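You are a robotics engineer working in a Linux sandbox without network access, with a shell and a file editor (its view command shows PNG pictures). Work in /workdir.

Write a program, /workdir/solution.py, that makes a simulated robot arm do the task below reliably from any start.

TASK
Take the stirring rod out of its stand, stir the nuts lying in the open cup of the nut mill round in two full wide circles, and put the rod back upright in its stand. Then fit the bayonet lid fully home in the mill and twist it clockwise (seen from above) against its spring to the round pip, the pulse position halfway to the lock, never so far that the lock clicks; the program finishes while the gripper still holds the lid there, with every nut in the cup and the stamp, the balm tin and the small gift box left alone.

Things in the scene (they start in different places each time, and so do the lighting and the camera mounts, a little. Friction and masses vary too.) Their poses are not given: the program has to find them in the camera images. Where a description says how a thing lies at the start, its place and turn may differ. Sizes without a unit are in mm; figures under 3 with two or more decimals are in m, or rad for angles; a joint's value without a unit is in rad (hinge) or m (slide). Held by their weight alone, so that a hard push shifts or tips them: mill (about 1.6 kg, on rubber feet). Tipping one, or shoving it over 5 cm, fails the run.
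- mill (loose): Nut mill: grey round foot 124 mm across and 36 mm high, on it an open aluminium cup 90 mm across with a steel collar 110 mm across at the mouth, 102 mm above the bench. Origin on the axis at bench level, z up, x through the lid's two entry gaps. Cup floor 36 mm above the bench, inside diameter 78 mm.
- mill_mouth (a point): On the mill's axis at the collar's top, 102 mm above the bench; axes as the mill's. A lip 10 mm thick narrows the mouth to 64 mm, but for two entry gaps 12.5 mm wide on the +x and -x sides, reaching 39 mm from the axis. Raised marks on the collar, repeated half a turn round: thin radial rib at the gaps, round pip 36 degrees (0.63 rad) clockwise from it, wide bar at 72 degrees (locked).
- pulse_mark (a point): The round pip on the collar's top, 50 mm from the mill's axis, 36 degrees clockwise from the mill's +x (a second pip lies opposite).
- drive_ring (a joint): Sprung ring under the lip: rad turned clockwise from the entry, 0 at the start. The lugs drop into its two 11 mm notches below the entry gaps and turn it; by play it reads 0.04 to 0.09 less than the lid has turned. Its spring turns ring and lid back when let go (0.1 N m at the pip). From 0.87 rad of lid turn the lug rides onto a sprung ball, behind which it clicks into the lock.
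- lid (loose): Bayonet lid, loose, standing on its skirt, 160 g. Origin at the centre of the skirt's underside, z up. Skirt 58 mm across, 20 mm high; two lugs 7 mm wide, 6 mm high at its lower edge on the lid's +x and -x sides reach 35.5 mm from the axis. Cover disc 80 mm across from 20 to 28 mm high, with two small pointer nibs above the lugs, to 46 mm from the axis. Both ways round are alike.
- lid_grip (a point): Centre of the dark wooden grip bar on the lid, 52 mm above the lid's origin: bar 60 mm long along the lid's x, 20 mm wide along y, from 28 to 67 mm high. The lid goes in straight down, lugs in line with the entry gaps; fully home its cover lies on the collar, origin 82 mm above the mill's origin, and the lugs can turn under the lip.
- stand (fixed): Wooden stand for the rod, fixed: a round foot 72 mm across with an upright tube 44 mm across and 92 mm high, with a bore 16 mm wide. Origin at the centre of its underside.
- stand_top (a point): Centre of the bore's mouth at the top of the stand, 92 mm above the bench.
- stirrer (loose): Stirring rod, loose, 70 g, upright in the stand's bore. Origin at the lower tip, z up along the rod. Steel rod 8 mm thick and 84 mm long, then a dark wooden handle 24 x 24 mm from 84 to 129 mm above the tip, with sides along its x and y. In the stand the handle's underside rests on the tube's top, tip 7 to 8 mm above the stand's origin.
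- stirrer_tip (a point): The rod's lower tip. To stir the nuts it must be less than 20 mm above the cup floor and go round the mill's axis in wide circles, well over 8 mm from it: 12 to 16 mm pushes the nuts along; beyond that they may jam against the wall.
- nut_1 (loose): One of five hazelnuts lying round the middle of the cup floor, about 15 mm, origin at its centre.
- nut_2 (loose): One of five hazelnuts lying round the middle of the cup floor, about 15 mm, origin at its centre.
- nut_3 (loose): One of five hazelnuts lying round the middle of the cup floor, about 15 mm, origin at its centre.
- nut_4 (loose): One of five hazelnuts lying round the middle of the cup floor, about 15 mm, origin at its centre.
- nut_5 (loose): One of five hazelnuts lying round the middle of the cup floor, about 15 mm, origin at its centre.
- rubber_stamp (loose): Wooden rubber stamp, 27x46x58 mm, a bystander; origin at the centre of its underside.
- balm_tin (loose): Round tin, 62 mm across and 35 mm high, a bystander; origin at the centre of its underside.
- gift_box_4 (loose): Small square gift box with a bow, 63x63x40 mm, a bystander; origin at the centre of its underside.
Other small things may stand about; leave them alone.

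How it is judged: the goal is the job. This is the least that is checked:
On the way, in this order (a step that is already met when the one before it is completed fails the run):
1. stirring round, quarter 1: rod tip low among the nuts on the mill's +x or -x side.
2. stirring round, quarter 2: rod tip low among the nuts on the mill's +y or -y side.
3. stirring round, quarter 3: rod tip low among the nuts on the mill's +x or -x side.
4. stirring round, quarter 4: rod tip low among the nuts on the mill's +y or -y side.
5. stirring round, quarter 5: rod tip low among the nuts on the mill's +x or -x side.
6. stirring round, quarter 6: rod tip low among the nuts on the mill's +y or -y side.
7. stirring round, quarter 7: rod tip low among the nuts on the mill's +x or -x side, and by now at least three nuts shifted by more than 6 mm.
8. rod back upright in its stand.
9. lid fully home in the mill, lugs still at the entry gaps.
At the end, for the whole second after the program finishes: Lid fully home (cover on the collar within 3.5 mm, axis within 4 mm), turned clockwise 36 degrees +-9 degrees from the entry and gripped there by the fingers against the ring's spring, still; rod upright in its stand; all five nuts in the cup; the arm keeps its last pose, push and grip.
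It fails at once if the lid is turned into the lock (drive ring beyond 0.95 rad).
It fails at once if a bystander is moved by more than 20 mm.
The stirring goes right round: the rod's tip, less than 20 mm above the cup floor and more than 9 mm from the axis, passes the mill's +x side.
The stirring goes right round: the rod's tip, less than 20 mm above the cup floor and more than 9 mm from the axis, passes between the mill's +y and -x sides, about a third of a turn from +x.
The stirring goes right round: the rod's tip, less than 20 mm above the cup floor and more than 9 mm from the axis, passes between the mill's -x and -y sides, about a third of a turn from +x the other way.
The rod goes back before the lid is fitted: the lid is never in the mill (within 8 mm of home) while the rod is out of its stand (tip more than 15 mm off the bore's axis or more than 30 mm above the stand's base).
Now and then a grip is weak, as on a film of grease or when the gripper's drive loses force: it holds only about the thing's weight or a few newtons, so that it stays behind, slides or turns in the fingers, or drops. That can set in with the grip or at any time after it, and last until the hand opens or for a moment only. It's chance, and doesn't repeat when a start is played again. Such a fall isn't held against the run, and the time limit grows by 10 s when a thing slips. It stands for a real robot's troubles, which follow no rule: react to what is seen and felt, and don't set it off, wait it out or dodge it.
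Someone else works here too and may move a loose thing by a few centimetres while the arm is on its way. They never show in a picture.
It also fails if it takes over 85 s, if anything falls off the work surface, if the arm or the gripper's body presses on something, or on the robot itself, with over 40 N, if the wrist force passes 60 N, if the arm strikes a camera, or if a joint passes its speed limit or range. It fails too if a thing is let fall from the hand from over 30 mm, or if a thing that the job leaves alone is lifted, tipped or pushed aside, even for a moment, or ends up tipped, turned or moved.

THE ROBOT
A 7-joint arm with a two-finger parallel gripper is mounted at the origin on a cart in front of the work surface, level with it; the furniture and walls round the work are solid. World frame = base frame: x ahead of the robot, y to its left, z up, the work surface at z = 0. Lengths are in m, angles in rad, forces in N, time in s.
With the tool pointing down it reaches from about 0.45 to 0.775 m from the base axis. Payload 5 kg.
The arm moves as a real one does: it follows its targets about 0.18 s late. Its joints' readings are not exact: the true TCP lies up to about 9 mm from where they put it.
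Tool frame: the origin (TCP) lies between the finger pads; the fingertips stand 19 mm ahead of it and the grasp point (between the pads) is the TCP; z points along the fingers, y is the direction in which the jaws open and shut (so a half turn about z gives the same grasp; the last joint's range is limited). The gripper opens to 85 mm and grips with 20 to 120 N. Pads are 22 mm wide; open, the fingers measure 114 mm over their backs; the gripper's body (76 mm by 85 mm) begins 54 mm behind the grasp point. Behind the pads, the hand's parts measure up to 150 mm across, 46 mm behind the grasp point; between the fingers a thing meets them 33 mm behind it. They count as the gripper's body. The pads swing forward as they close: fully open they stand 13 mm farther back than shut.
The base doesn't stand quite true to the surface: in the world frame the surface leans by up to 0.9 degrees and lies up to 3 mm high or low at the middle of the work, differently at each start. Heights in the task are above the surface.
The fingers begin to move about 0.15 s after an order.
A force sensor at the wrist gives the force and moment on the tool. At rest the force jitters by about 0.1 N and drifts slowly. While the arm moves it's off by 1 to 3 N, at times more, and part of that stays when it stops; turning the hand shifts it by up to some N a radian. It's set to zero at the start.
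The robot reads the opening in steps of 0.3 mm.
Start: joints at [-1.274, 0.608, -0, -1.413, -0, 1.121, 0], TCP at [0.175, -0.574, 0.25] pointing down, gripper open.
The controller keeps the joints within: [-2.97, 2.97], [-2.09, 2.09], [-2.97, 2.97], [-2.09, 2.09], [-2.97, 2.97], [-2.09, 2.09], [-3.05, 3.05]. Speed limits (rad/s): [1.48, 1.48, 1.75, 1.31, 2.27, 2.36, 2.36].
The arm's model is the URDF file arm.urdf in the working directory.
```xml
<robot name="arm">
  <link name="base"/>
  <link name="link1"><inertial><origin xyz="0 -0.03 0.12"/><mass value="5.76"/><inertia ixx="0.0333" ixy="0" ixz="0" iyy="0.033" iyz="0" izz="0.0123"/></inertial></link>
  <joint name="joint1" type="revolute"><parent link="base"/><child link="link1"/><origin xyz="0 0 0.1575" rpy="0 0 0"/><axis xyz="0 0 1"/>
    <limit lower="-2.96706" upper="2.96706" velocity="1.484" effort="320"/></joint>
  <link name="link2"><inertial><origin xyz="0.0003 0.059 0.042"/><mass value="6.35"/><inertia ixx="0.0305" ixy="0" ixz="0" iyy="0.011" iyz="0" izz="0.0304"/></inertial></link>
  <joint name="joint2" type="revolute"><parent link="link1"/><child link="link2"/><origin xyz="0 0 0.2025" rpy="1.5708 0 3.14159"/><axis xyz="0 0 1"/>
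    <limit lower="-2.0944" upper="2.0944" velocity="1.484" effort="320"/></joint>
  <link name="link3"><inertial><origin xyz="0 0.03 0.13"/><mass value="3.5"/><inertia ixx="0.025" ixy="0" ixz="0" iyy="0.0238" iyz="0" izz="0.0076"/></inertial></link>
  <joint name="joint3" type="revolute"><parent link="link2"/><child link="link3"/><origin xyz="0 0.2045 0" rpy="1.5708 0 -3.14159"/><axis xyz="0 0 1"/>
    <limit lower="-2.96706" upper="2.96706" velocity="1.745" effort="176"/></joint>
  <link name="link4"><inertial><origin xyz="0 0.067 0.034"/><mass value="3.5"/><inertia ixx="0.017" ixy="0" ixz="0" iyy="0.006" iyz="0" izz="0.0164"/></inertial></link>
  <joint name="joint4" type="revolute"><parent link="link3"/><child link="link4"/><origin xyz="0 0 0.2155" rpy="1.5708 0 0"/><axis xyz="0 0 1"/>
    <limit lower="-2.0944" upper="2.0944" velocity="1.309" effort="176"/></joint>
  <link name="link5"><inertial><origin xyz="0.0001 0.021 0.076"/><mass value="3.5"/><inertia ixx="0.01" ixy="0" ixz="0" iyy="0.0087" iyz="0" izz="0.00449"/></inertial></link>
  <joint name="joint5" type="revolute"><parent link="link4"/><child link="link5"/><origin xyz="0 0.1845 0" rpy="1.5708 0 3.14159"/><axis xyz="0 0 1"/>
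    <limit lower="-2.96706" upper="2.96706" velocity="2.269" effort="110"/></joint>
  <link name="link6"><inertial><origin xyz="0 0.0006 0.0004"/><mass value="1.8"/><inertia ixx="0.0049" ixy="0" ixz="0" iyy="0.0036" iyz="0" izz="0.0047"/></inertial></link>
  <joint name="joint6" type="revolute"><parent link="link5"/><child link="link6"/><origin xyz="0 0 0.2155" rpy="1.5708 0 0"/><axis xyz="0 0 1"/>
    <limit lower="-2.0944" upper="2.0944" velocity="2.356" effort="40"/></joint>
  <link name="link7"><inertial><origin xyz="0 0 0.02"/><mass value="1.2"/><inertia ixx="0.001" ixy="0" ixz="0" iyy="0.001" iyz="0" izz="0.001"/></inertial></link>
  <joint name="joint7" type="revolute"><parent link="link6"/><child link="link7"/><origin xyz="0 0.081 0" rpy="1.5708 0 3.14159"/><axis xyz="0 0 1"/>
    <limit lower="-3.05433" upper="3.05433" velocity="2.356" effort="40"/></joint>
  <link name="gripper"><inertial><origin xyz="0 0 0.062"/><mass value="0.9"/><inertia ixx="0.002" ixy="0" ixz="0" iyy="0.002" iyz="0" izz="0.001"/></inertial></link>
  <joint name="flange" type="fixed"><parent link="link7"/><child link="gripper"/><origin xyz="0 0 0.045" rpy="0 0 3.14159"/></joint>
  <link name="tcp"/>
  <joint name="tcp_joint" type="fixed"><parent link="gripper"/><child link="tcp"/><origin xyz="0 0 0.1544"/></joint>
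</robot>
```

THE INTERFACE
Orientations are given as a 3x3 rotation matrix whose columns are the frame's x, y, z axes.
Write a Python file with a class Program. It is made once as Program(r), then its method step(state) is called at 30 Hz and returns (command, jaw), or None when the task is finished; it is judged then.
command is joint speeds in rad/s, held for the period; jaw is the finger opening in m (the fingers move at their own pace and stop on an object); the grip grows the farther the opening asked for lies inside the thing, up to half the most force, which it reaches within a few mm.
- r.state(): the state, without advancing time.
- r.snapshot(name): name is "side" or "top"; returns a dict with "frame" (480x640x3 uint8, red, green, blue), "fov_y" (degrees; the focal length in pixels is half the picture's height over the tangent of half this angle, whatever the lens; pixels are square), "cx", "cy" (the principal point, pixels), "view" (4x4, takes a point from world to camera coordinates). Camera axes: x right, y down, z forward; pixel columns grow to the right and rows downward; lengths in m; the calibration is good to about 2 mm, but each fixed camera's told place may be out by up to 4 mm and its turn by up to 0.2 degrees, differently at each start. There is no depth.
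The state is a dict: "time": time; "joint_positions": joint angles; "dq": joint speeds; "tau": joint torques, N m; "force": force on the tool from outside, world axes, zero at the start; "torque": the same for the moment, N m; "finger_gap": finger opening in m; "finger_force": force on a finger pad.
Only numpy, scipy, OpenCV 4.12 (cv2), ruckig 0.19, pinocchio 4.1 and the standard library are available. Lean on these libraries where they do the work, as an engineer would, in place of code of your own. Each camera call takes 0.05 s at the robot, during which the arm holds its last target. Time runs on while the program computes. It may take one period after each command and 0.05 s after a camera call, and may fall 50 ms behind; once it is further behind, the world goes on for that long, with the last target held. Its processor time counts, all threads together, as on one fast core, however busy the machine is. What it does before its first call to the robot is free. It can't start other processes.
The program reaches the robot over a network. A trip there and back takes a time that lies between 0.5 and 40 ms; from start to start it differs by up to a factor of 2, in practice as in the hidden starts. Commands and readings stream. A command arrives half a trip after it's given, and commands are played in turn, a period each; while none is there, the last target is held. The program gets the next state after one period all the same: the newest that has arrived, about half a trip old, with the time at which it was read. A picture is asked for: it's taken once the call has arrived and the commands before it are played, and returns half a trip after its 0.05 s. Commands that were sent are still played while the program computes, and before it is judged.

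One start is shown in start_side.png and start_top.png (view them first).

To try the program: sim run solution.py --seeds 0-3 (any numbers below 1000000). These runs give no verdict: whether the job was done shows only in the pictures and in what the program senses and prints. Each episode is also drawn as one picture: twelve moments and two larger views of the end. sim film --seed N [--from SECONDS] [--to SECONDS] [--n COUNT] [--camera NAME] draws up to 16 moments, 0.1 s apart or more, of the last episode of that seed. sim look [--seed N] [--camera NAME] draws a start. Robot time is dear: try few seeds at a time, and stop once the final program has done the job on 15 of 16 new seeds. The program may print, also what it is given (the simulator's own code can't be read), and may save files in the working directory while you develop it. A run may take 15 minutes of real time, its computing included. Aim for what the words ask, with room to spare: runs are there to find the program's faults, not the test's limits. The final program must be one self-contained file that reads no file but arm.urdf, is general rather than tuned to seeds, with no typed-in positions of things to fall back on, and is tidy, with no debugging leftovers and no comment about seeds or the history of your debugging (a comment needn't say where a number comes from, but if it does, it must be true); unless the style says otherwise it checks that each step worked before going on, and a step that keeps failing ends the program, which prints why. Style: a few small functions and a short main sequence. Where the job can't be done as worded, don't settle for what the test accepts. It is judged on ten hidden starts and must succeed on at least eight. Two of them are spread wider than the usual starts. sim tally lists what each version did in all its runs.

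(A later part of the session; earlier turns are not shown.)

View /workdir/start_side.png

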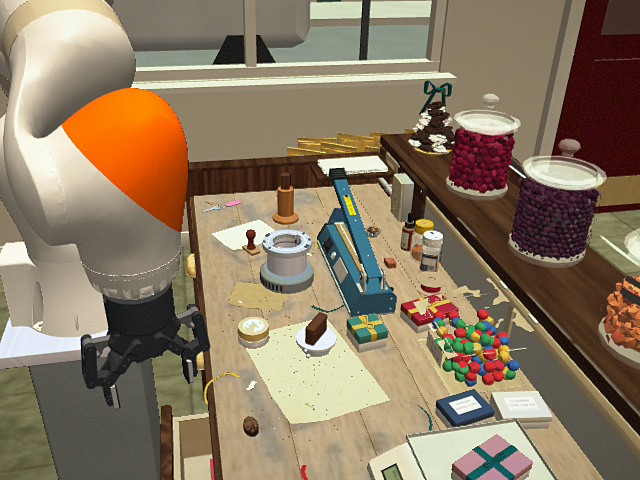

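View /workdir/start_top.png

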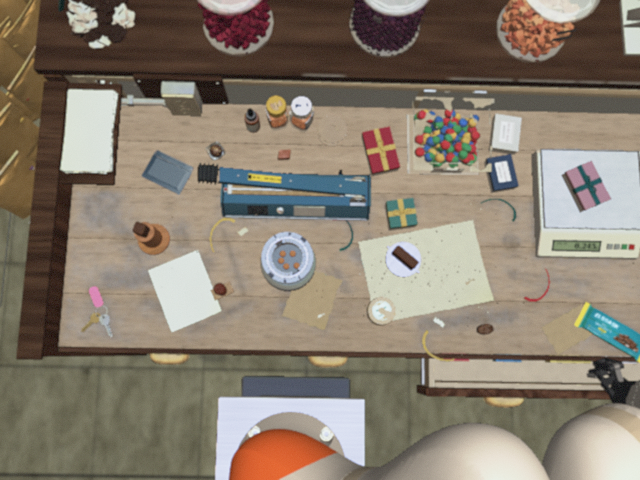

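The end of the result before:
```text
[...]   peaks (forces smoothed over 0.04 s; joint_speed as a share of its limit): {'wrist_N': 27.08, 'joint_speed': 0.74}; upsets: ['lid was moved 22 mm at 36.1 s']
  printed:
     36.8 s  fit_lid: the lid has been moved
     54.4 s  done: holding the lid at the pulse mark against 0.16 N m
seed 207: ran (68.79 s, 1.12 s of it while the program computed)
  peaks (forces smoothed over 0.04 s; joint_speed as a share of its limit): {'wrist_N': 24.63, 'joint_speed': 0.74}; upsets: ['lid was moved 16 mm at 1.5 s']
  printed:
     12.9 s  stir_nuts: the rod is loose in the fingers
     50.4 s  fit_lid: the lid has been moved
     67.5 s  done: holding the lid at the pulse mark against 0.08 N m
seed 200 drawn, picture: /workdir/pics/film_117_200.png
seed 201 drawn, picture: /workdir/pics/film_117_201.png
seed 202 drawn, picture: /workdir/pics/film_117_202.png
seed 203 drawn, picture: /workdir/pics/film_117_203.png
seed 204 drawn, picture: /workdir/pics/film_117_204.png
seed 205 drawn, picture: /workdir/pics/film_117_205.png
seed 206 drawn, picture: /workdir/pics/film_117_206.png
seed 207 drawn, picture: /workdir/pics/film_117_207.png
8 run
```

```bash
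cd /workdir && sim run solution.py --seeds 208-215 | cut -c1-220; cat > ends.py <<'E'
import cv2,glob,numpy as np,sys
for k,seeds in enumerate((range(200,208),range(208,216))):
    T=[]
    for s in seeds:
        im=cv2.imread(sorted(glob.glob(f'pics/film_*_{s}.png'))[-1])
        a=cv2.resize(im[0:225,0:300],(600,450))[110:400,170:450]; b=im[675:1125,600:1200][110:400,170:450]
        t=cv2.resize(np.hstack([a,b]),None,fx=1.5,fy=1.5,interpolation=cv2.INTER_CUBIC); cv2.putText(t,str(s),(5,25),0,.8,(0,255,255),2); T.append(t)
    cv2.imwrite(f'ends{k}.png',np.vstack([np.hstack(T[i:i+2]) for i in range(0,8,2)]))
E
python ends.py
```

View /workdir/ends0.png

View /workdir/ends1.png

```text
seed 208: ran (49.65 s, 0.59 s of it while the program computed)
  peaks (forces smoothed over 0.04 s; joint_speed as a share of its limit): {'wrist_N': 19.32, 'joint_speed': 0.74}
  printed:
     48.4 s  done: holding the lid at the pulse mark against 0.11 N m
seed 209: ran (48.03 s, 0.64 s of it while the program computed)
  peaks (forces smoothed over 0.04 s; joint_speed as a share of its limit): {'wrist_N': 23.59, 'joint_speed': 0.74}
  printed:
     46.7 s  done: holding the lid at the pulse mark against 0.09 N m
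seed 210: ran (52.76 s, 0.82 s of it while the program computed)
  peaks (forces smoothed over 0.04 s; joint_speed as a share of its limit): {'wrist_N': 25.29, 'joint_speed': 0.74}; upsets: ['lid was moved 23 mm at 33.0 s']
  printed:
     33.8 s  fit_lid: the lid has been moved
     51.5 s  done: holding the lid at the pulse mark against 0.12 N m
seed 211: ran (57.21 s, 0.77 s of it while the program computed)
  peaks (forces smoothed over 0.04 s; joint_speed as a share of its limit): {'wrist_N': 24.43, 'joint_speed': 0.74}; upsets: ['lid was moved 22 mm at 36.0 s']
  printed:
     36.7 s  fit_lid: the lid has been moved
     52.2 s  twist_lid: the lid is slipping
     55.9 s  done: holding the lid at the pulse mark against 0.14 N m
seed 212: ran (49.53 s, 0.38 s of it while the program computed)
  peaks (forces smoothed over 0.04 s; joint_speed as a share of its limit): {'wrist_N': 29.13, 'joint_speed': 0.74}
  printed:
     44.2 s  twist_lid: the lid is slipping
     48.2 s  done: holding the lid at the pulse mark against 0.14 N m
seed 213: ran (50.63 s, 1.07 s of it while the program computed)
  peaks (forces smoothed over 0.04 s; joint_speed as a share of its limit): {'wrist_N': 39.19, 'joint_speed': 0.74}
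  printed:
     49.3 s  done: holding the lid at the pulse mark against 0.10 N m
seed 214: ran (52.48 s, 0.82 s of it while the program computed)
  peaks (forces smoothed over 0.04 s; joint_speed as a share of its limit): {'wrist_N': 22.58, 'joint_speed': 0.74}; upsets: ['lid was moved 24 mm at 12.7 s']
  printed:
     33.4 s  stow_rod: the rod was not felt to land in the stand
     51.2 s  done: holding the lid at the pulse mark against 0.10 N m
seed 215: ran (54.82 s, 1.74 s of it while the program computed)
  peaks (forces smoothed over 0.04 s; joint_speed as a share of its limit): {'wrist_N': 18.54, 'joint_speed': 0.74}; upsets: ['lid was moved 25 mm at 2.3 s']
  printed:
     35.7 s  fit_lid: the lid has been moved
     53.5 s  done: holding the lid at the pulse mark against 0.10 N m
seed 208 drawn, picture: /workdir/pics/film_125_208.png
seed 209 drawn, picture: /workdir/pics/film_125_209.png
seed 210 drawn, picture: /workdir/pics/film_125_210.png
seed 211 drawn, picture: /workdir/pics/film_125_211.png
seed 212 drawn, picture: /workdir/pics/film_125_212.png
seed 213 drawn, picture: /workdir/pics/film_125_213.png
seed 214 drawn, picture: /workdir/pics/film_125_214.png
seed 215 drawn, picture: /workdir/pics/film_125_215.png
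8 run
```

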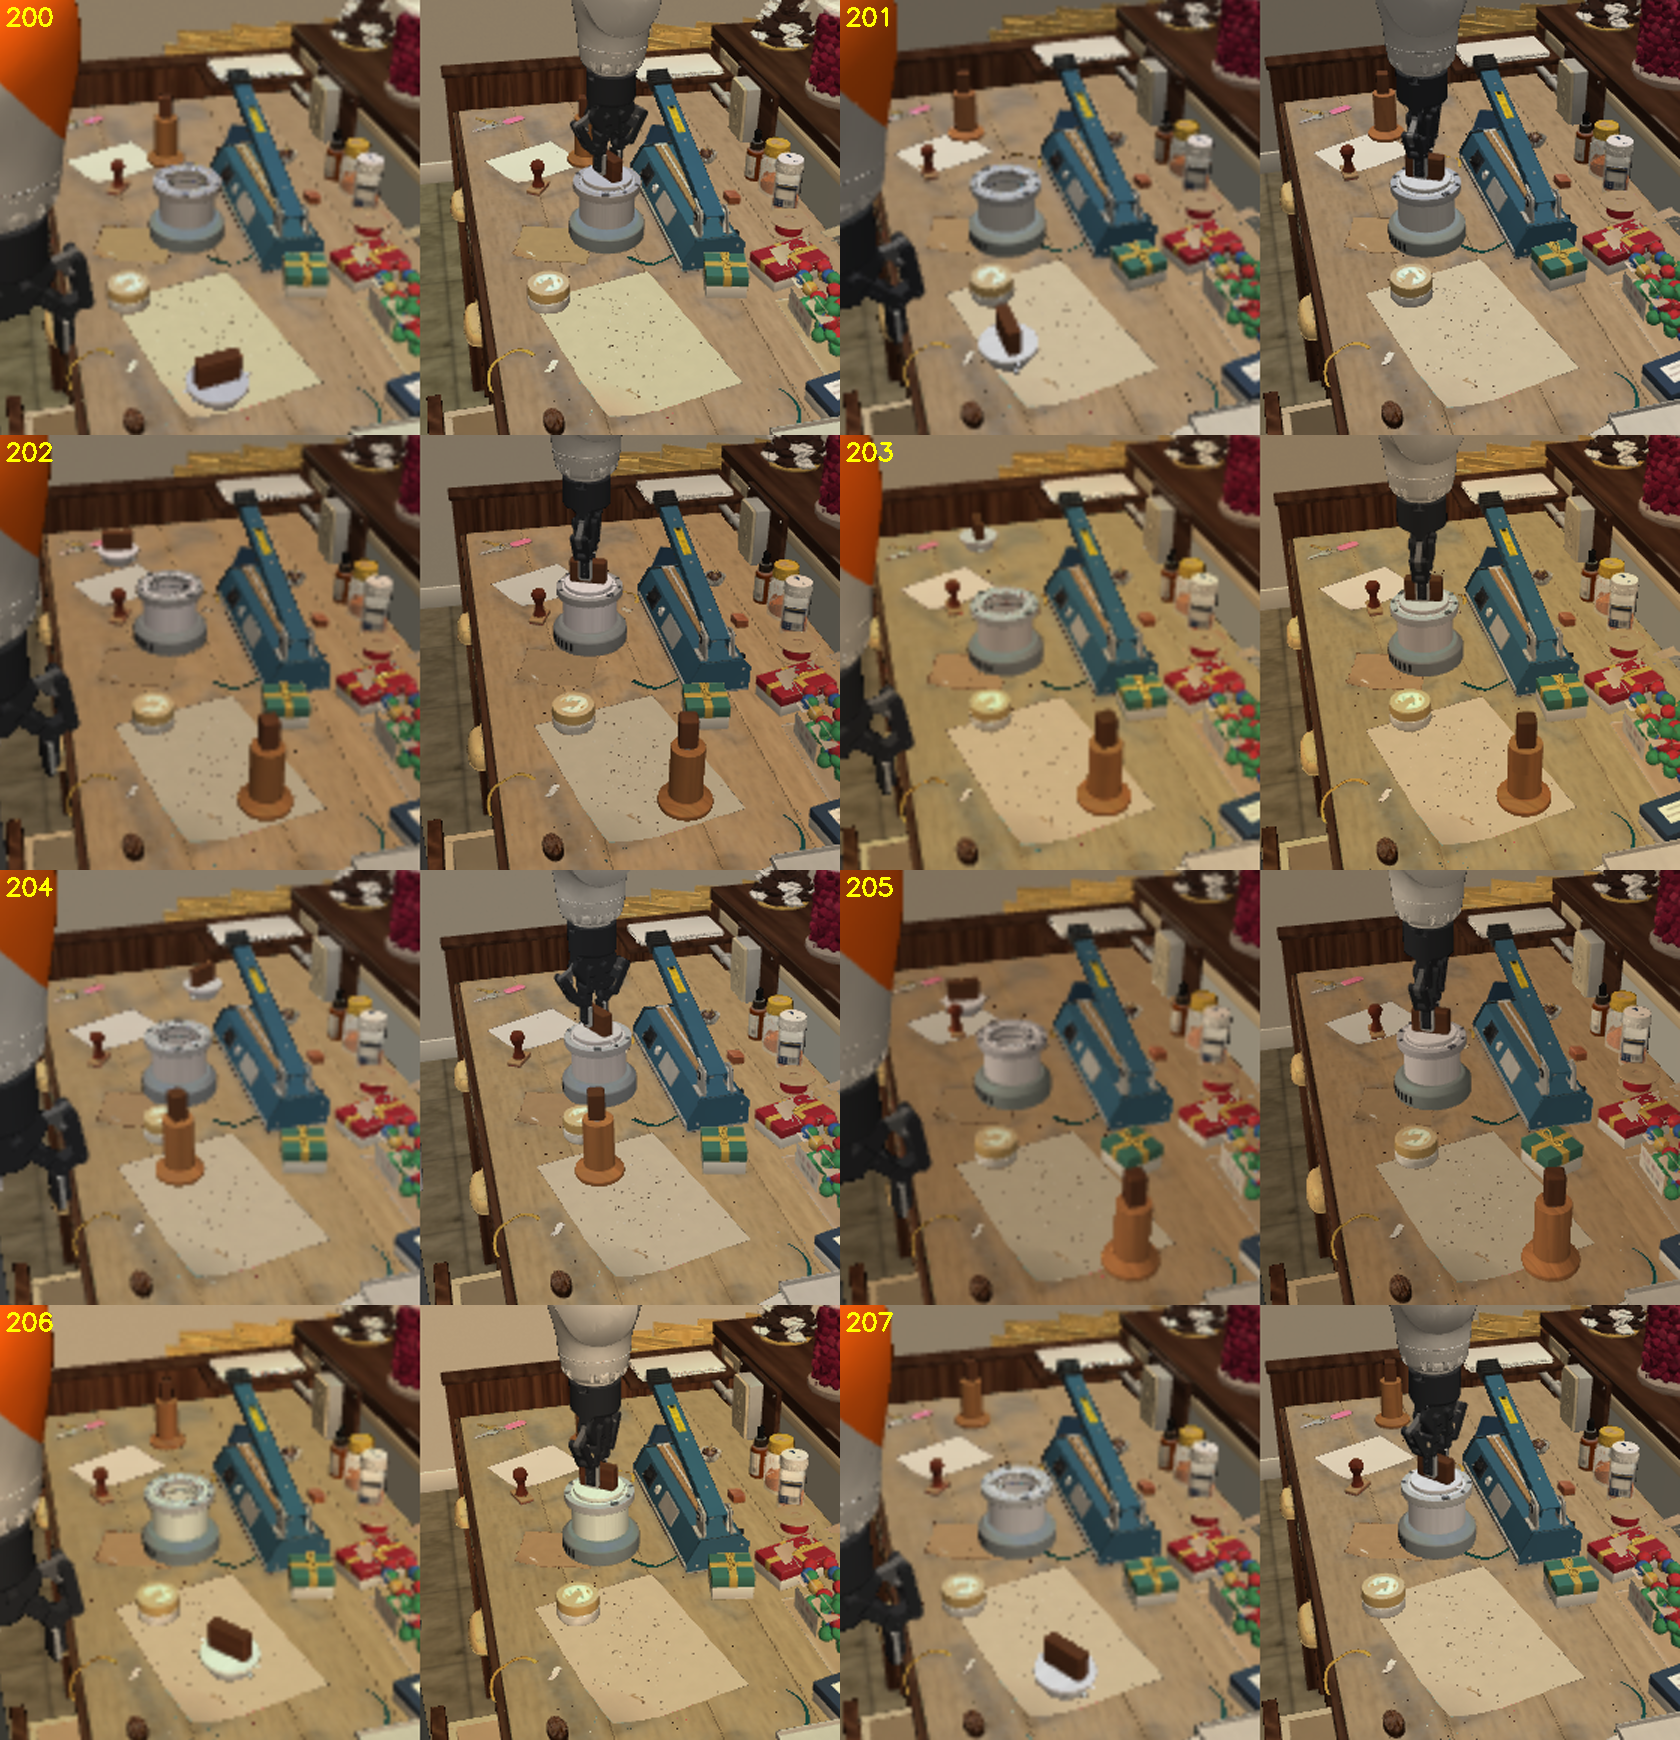

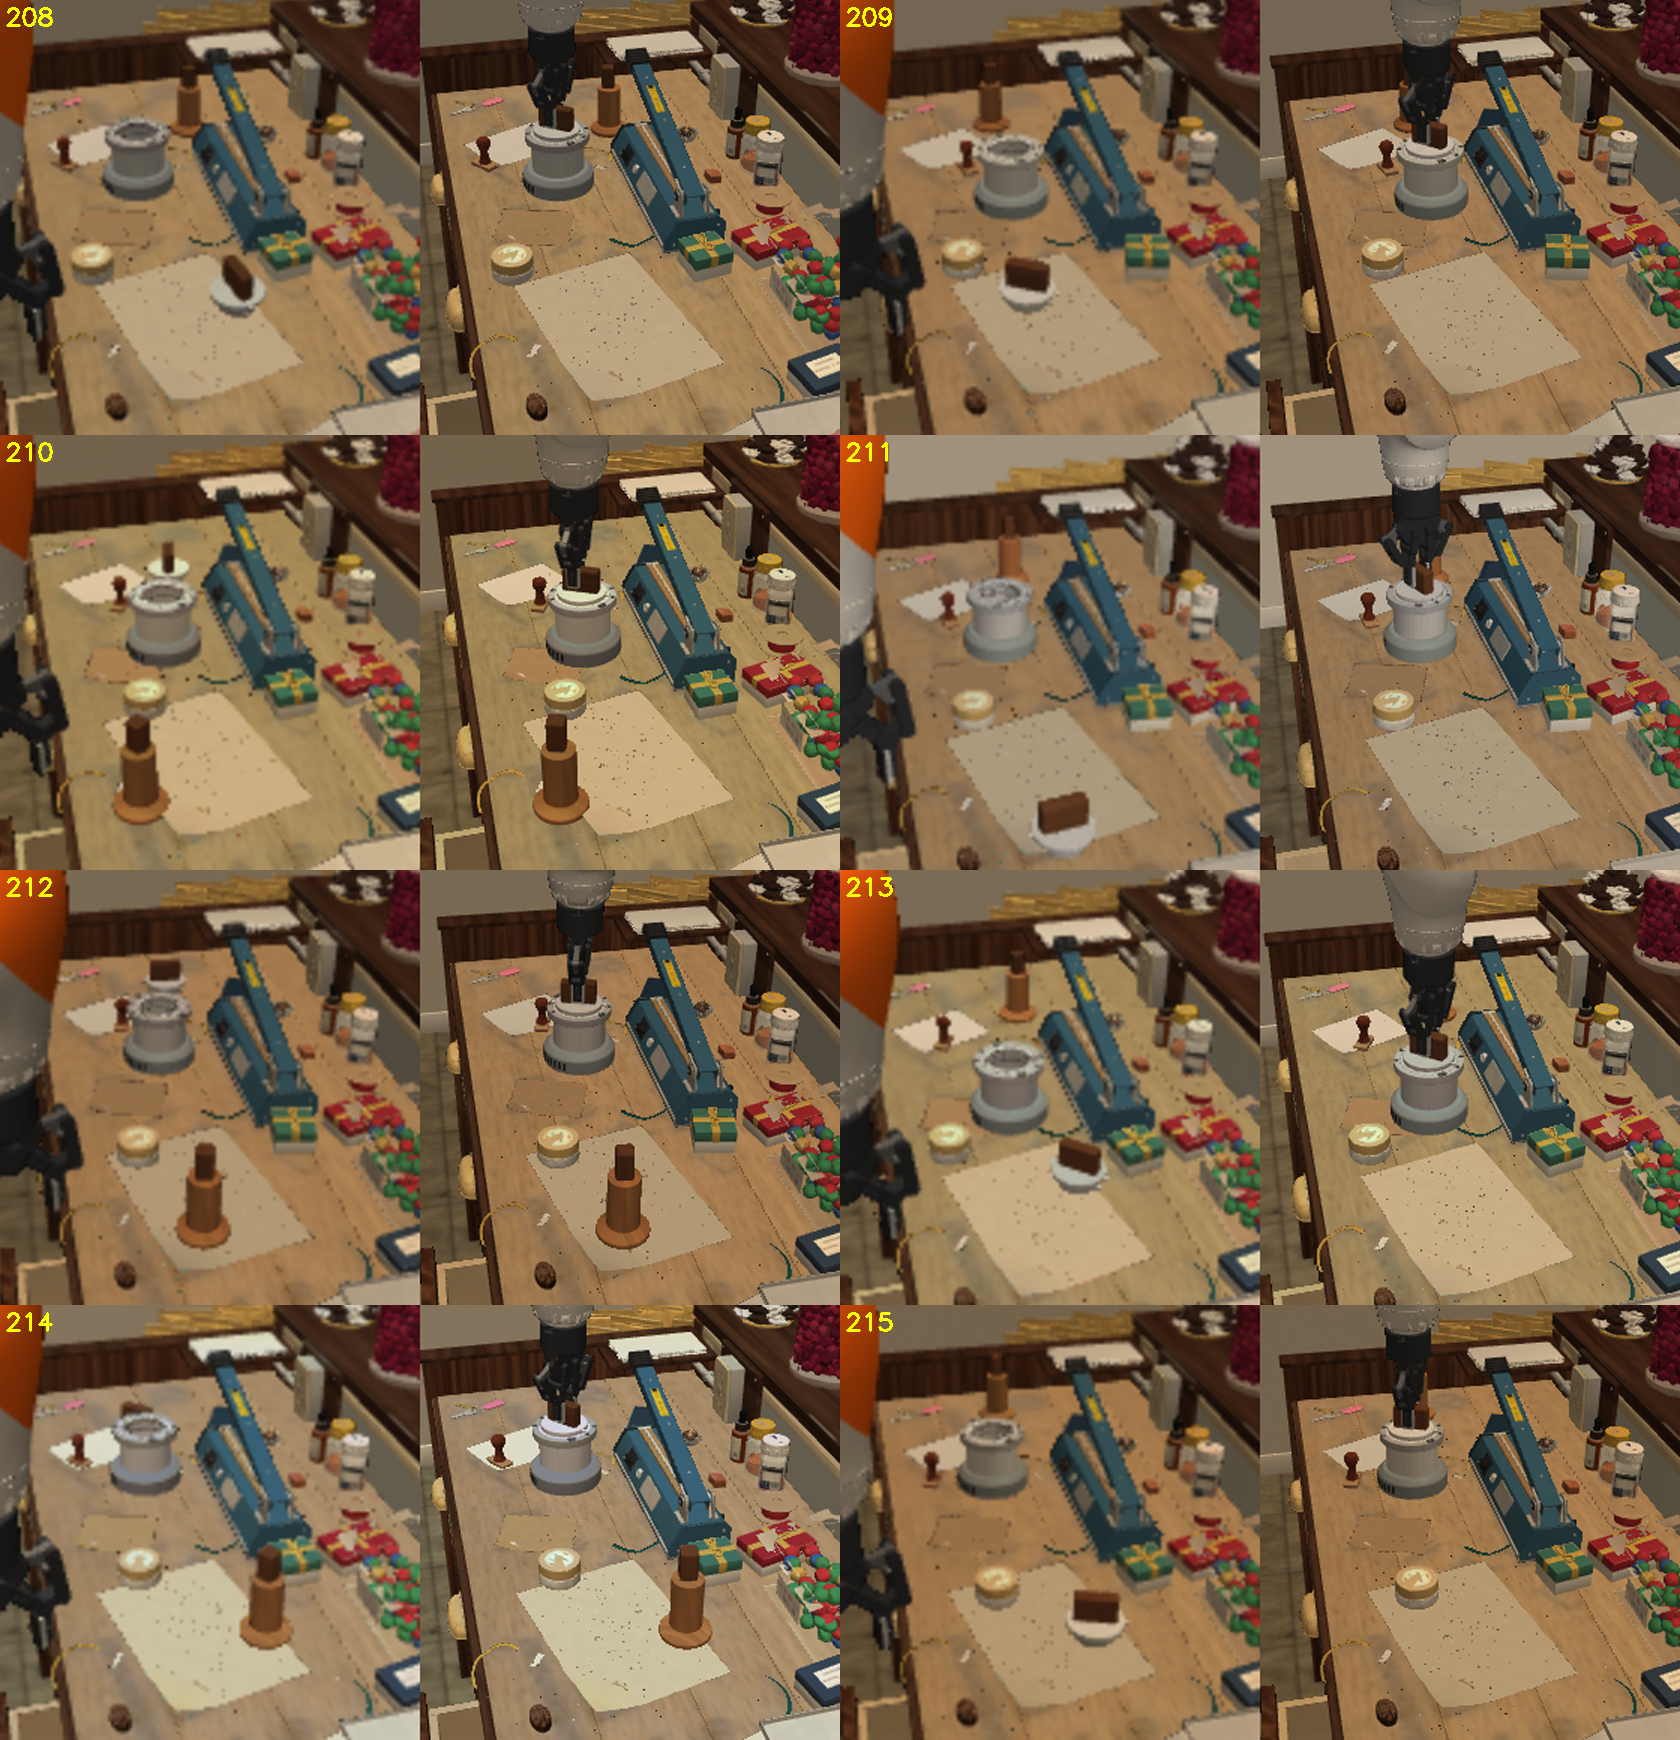

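```bash
cd /workdir && cat > ends2.py <<'E'
import cv2,glob,numpy as np
T=[]
for s in range(200,216):
    im=cv2.imread(sorted(glob.glob(f'pics/film_*_{s}.png'))[-1]); t=im[675:1125,0:600][130:350,50:520].copy(); cv2.putText(t,str(s),(5,20),0,.7,(0,255,255),2); T.append(t)
cv2.imwrite('z.png',np.vstack([np.hstack(T[i:i+4]) for i in range(0,16,4)]))
E
python ends2.py; sim film --seed 214 --from 30 --to 34 --n 4 --camera side; sim film --seed 201 --from 37.5 --to 40 --n 4 --camera side
```

View /workdir/z.png

```text
picture: /workdir/pics/part_4_214.png
picture: /workdir/pics/part_5_201.png
```

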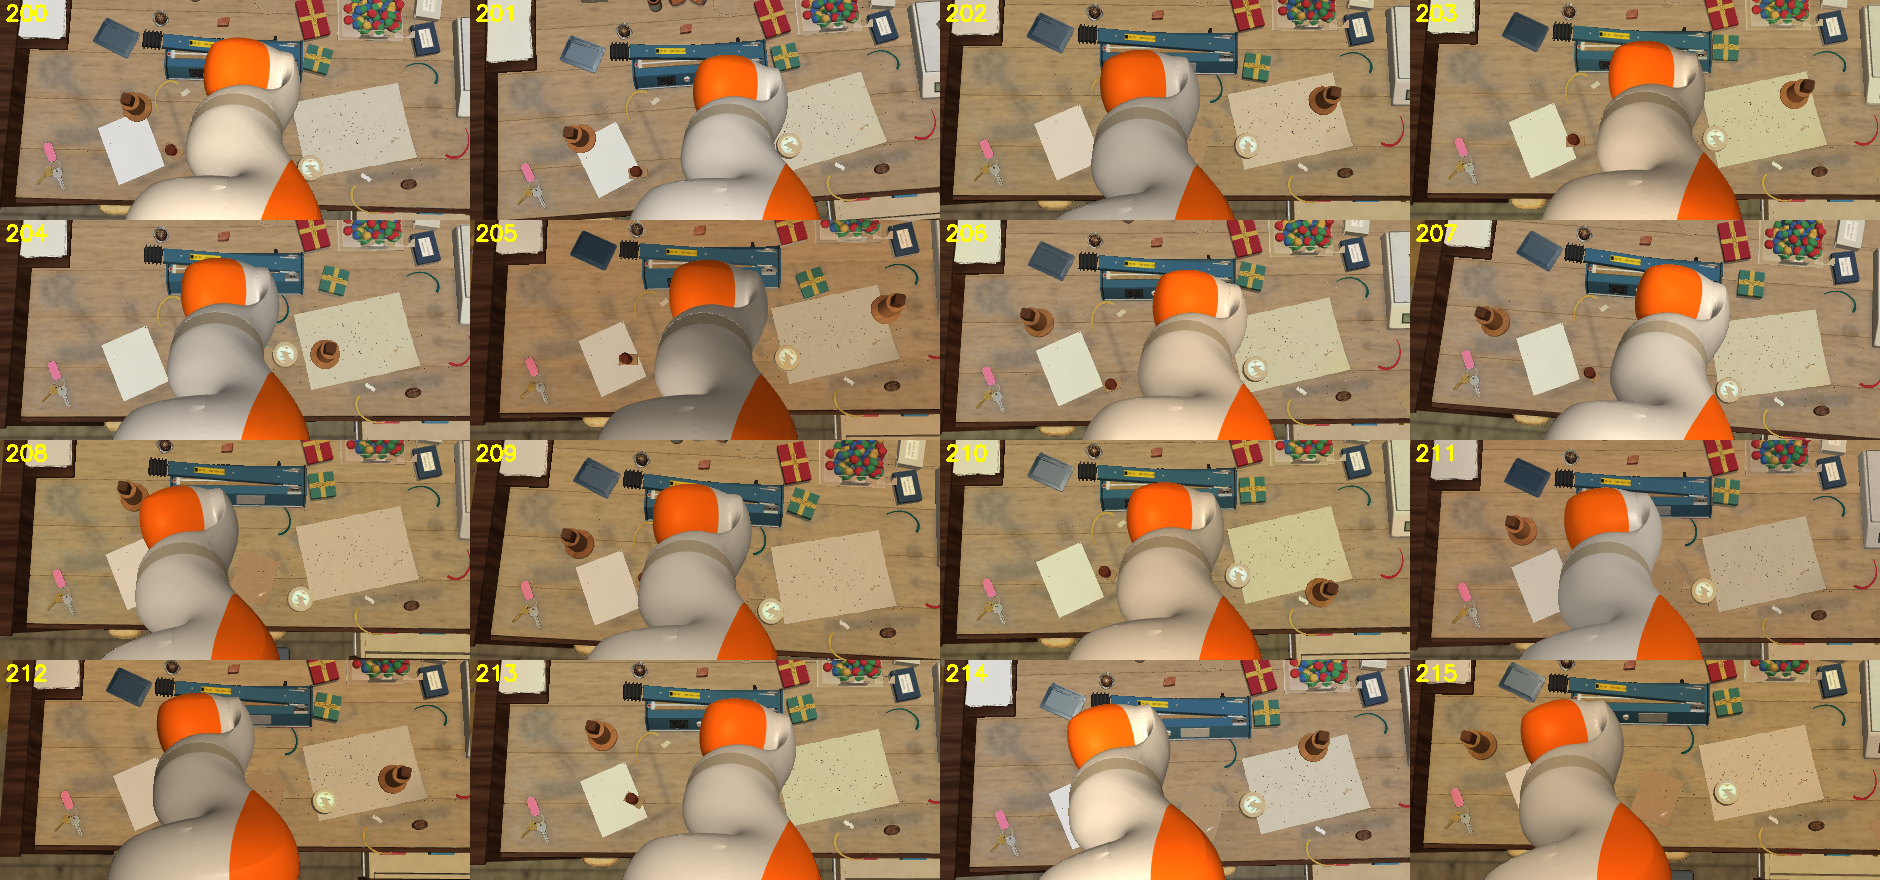

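View /workdir/pics/part_4_214.png

View /workdir/pics/part_5_201.png

```bash
cd /workdir && for s in $(seq 200 215); do case $s in 202) t=46;; 207) t=47;; *) t=32;; esac; sim film --seed $s --from 0 --to $t --n 2 --camera top; done; python -c "
import cv2,glob
f=sorted(glob.glob('pics/part_*_215.png'))[-1]; print(cv2.imread(f).shape)"; sim tally | tail -25 | cut -c1-200; md5sum solution.py
```

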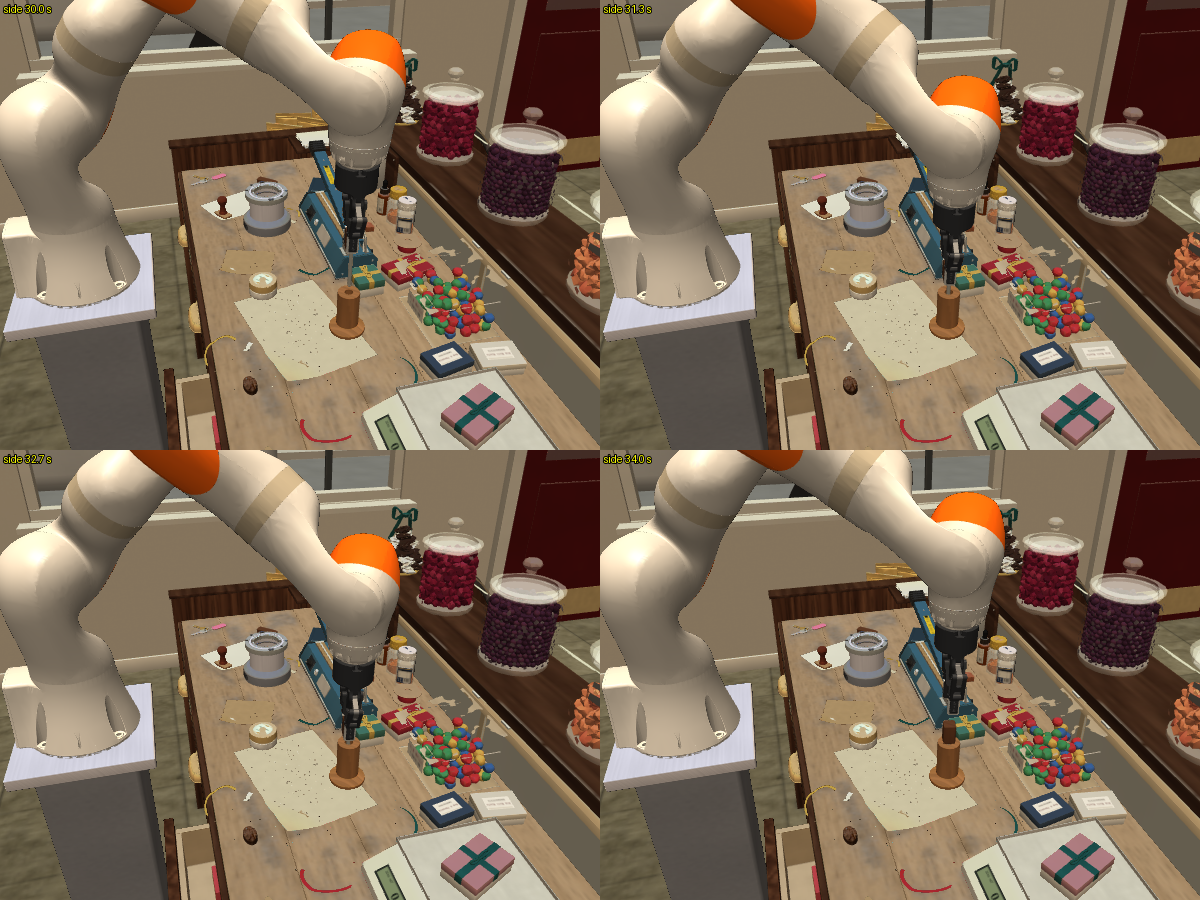

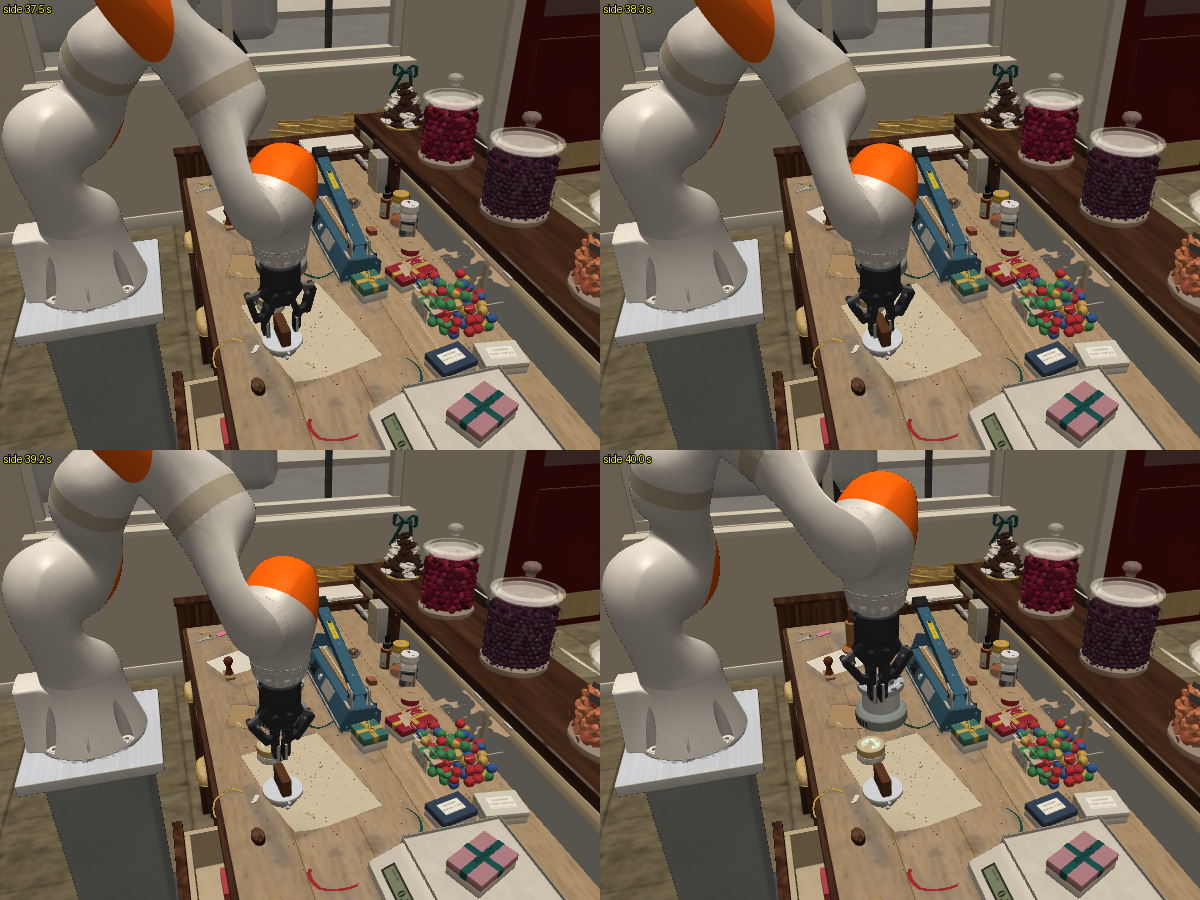

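```text
picture: /workdir/pics/part_6_200.png
picture: /workdir/pics/part_7_201.png
picture: /workdir/pics/part_8_202.png
picture: /workdir/pics/part_9_203.png
picture: /workdir/pics/part_10_204.png
picture: /workdir/pics/part_11_205.png
picture: /workdir/pics/part_12_206.png
picture: /workdir/pics/part_13_207.png
picture: /workdir/pics/part_14_208.png
picture: /workdir/pics/part_15_209.png
picture: /workdir/pics/part_16_210.png
picture: /workdir/pics/part_17_211.png
picture: /workdir/pics/part_18_212.png
picture: /workdir/pics/part_19_213.png
picture: /workdir/pics/part_20_214.png
picture: /workdir/pics/part_21_215.png
(450, 1200, 3)
versions 1-14: 41 runs
version 15, grab.py: 48 runs, on seeds 100-147; peak wrist force 0 N, highest fall 0 mm, largest shift of a thing to be left alone 0 mm
version 16, dev.py: 4 runs, on seeds 101,114,129,132; peak wrist force 78 N, highest fall 0 mm, largest shift of a thing to be left alone 0 mm
version 17, dev.py: 3 runs, on seeds 101,129,132; peak wrist force 29 N, highest fall 0 mm, largest shift of a thing to be left alone 0 mm
version 18, dev.py: 4 runs, on seeds 110,119,138,145; peak wrist force 41 N, highest fall 0 mm, largest shift of a thing to be left alone 0 mm
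version 19, dev.py: 3 runs, on seeds 109,111,138; peak wrist force 29 N, highest fall 0 mm, largest shift of a thing to be left alone 0 mm
version 20, devA.py: 1 runs, on seeds 20; peak wrist force 62 N, highest fall 65 mm, largest shift of a thing to be left alone 2 mm
version 21, devE.py: 1 runs, on seeds 21; peak wrist force 24 N, highest fall 17 mm, largest shift of a thing to be left alone 0 mm
version 22, devA.py: 1 runs, on seeds 20; peak wrist force 16 N, highest fall 102 mm, largest shift of a thing to be left alone 1 mm
version 23, devF.py: 1 runs, on seeds 22; peak wrist force 14 N, highest fall 75 mm, largest shift of a thing to be left alone 0 mm
version 24, devF.py: 1 runs, on seeds 22; peak wrist force 28 N, highest fall 74 mm, largest shift of a thing to be left alone 0 mm
version 25, devM.py: 1 runs, on seeds 101; peak wrist force 27 N, highest fall 0 mm, largest shift of a thing to be left alone 0 mm
version 26, solution.py as it stands: 16 runs, on seeds 200-215; peak wrist force 39 N, highest fall 1 mm, largest shift of a thing to be left alone 0 mm
c0c41e134f04aafac006464d865f9473  solution.py
```

```bash
cd /workdir && cat > nn.py <<'E'
import cv2,glob,numpy as np
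T=[]
for k,s in enumerate(range(200,216)):
    im=cv2.imread(f'pics/part_{6+k}_{s}.png'); a,b=im[:,:600],im[:,600:]
    g=cv2.cvtColor(a[200:320,170:400],cv2.COLOR_BGR2GRAY)
    c=cv2.HoughCircles(cv2.GaussianBlur(g,(0,0),.8),cv2.HOUGH_GRADIENT,1,50,param1=70,param2=12,minRadius=21,maxRadius=27)[0,0]
    x,y=int(c[0])+170,int(c[1])+200
    t=cv2.resize(np.hstack([i[y-26:y+26,x-26:x+26] for i in (a,b)]),None,fx=4,fy=4,interpolation=cv2.INTER_CUBIC); cv2.putText(t,str(s),(5,20),0,.7,(0,255,255),2); T.append(t)
cv2.imwrite('z.png',np.vstack([np.hstack(T[i:i+4]) for i in range(0,16,4)]))
E
python nn.py
```

View /workdir/z.png

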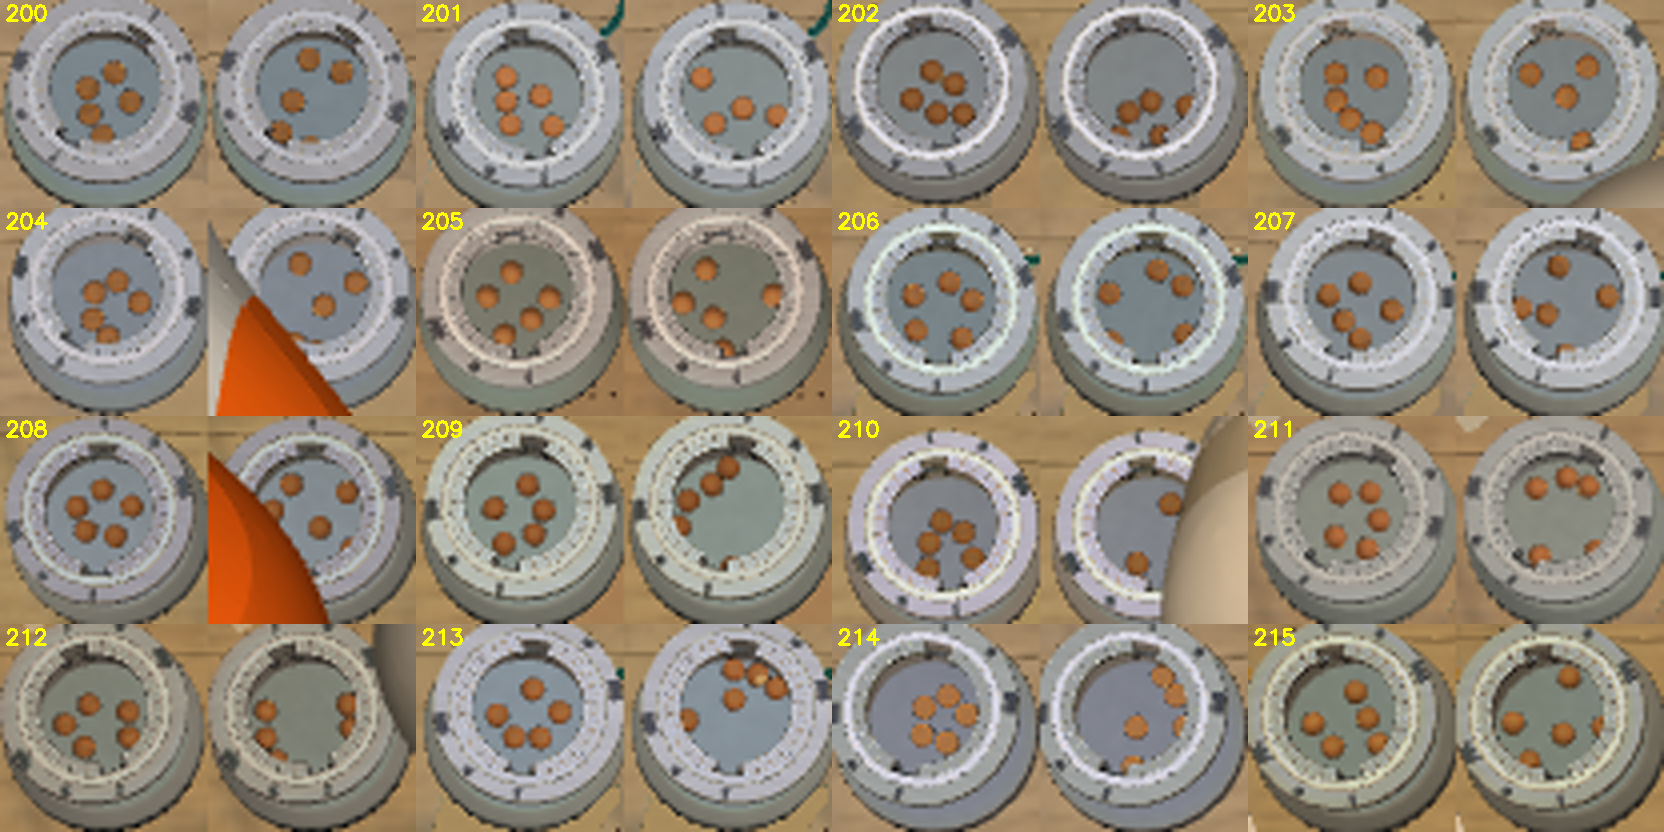

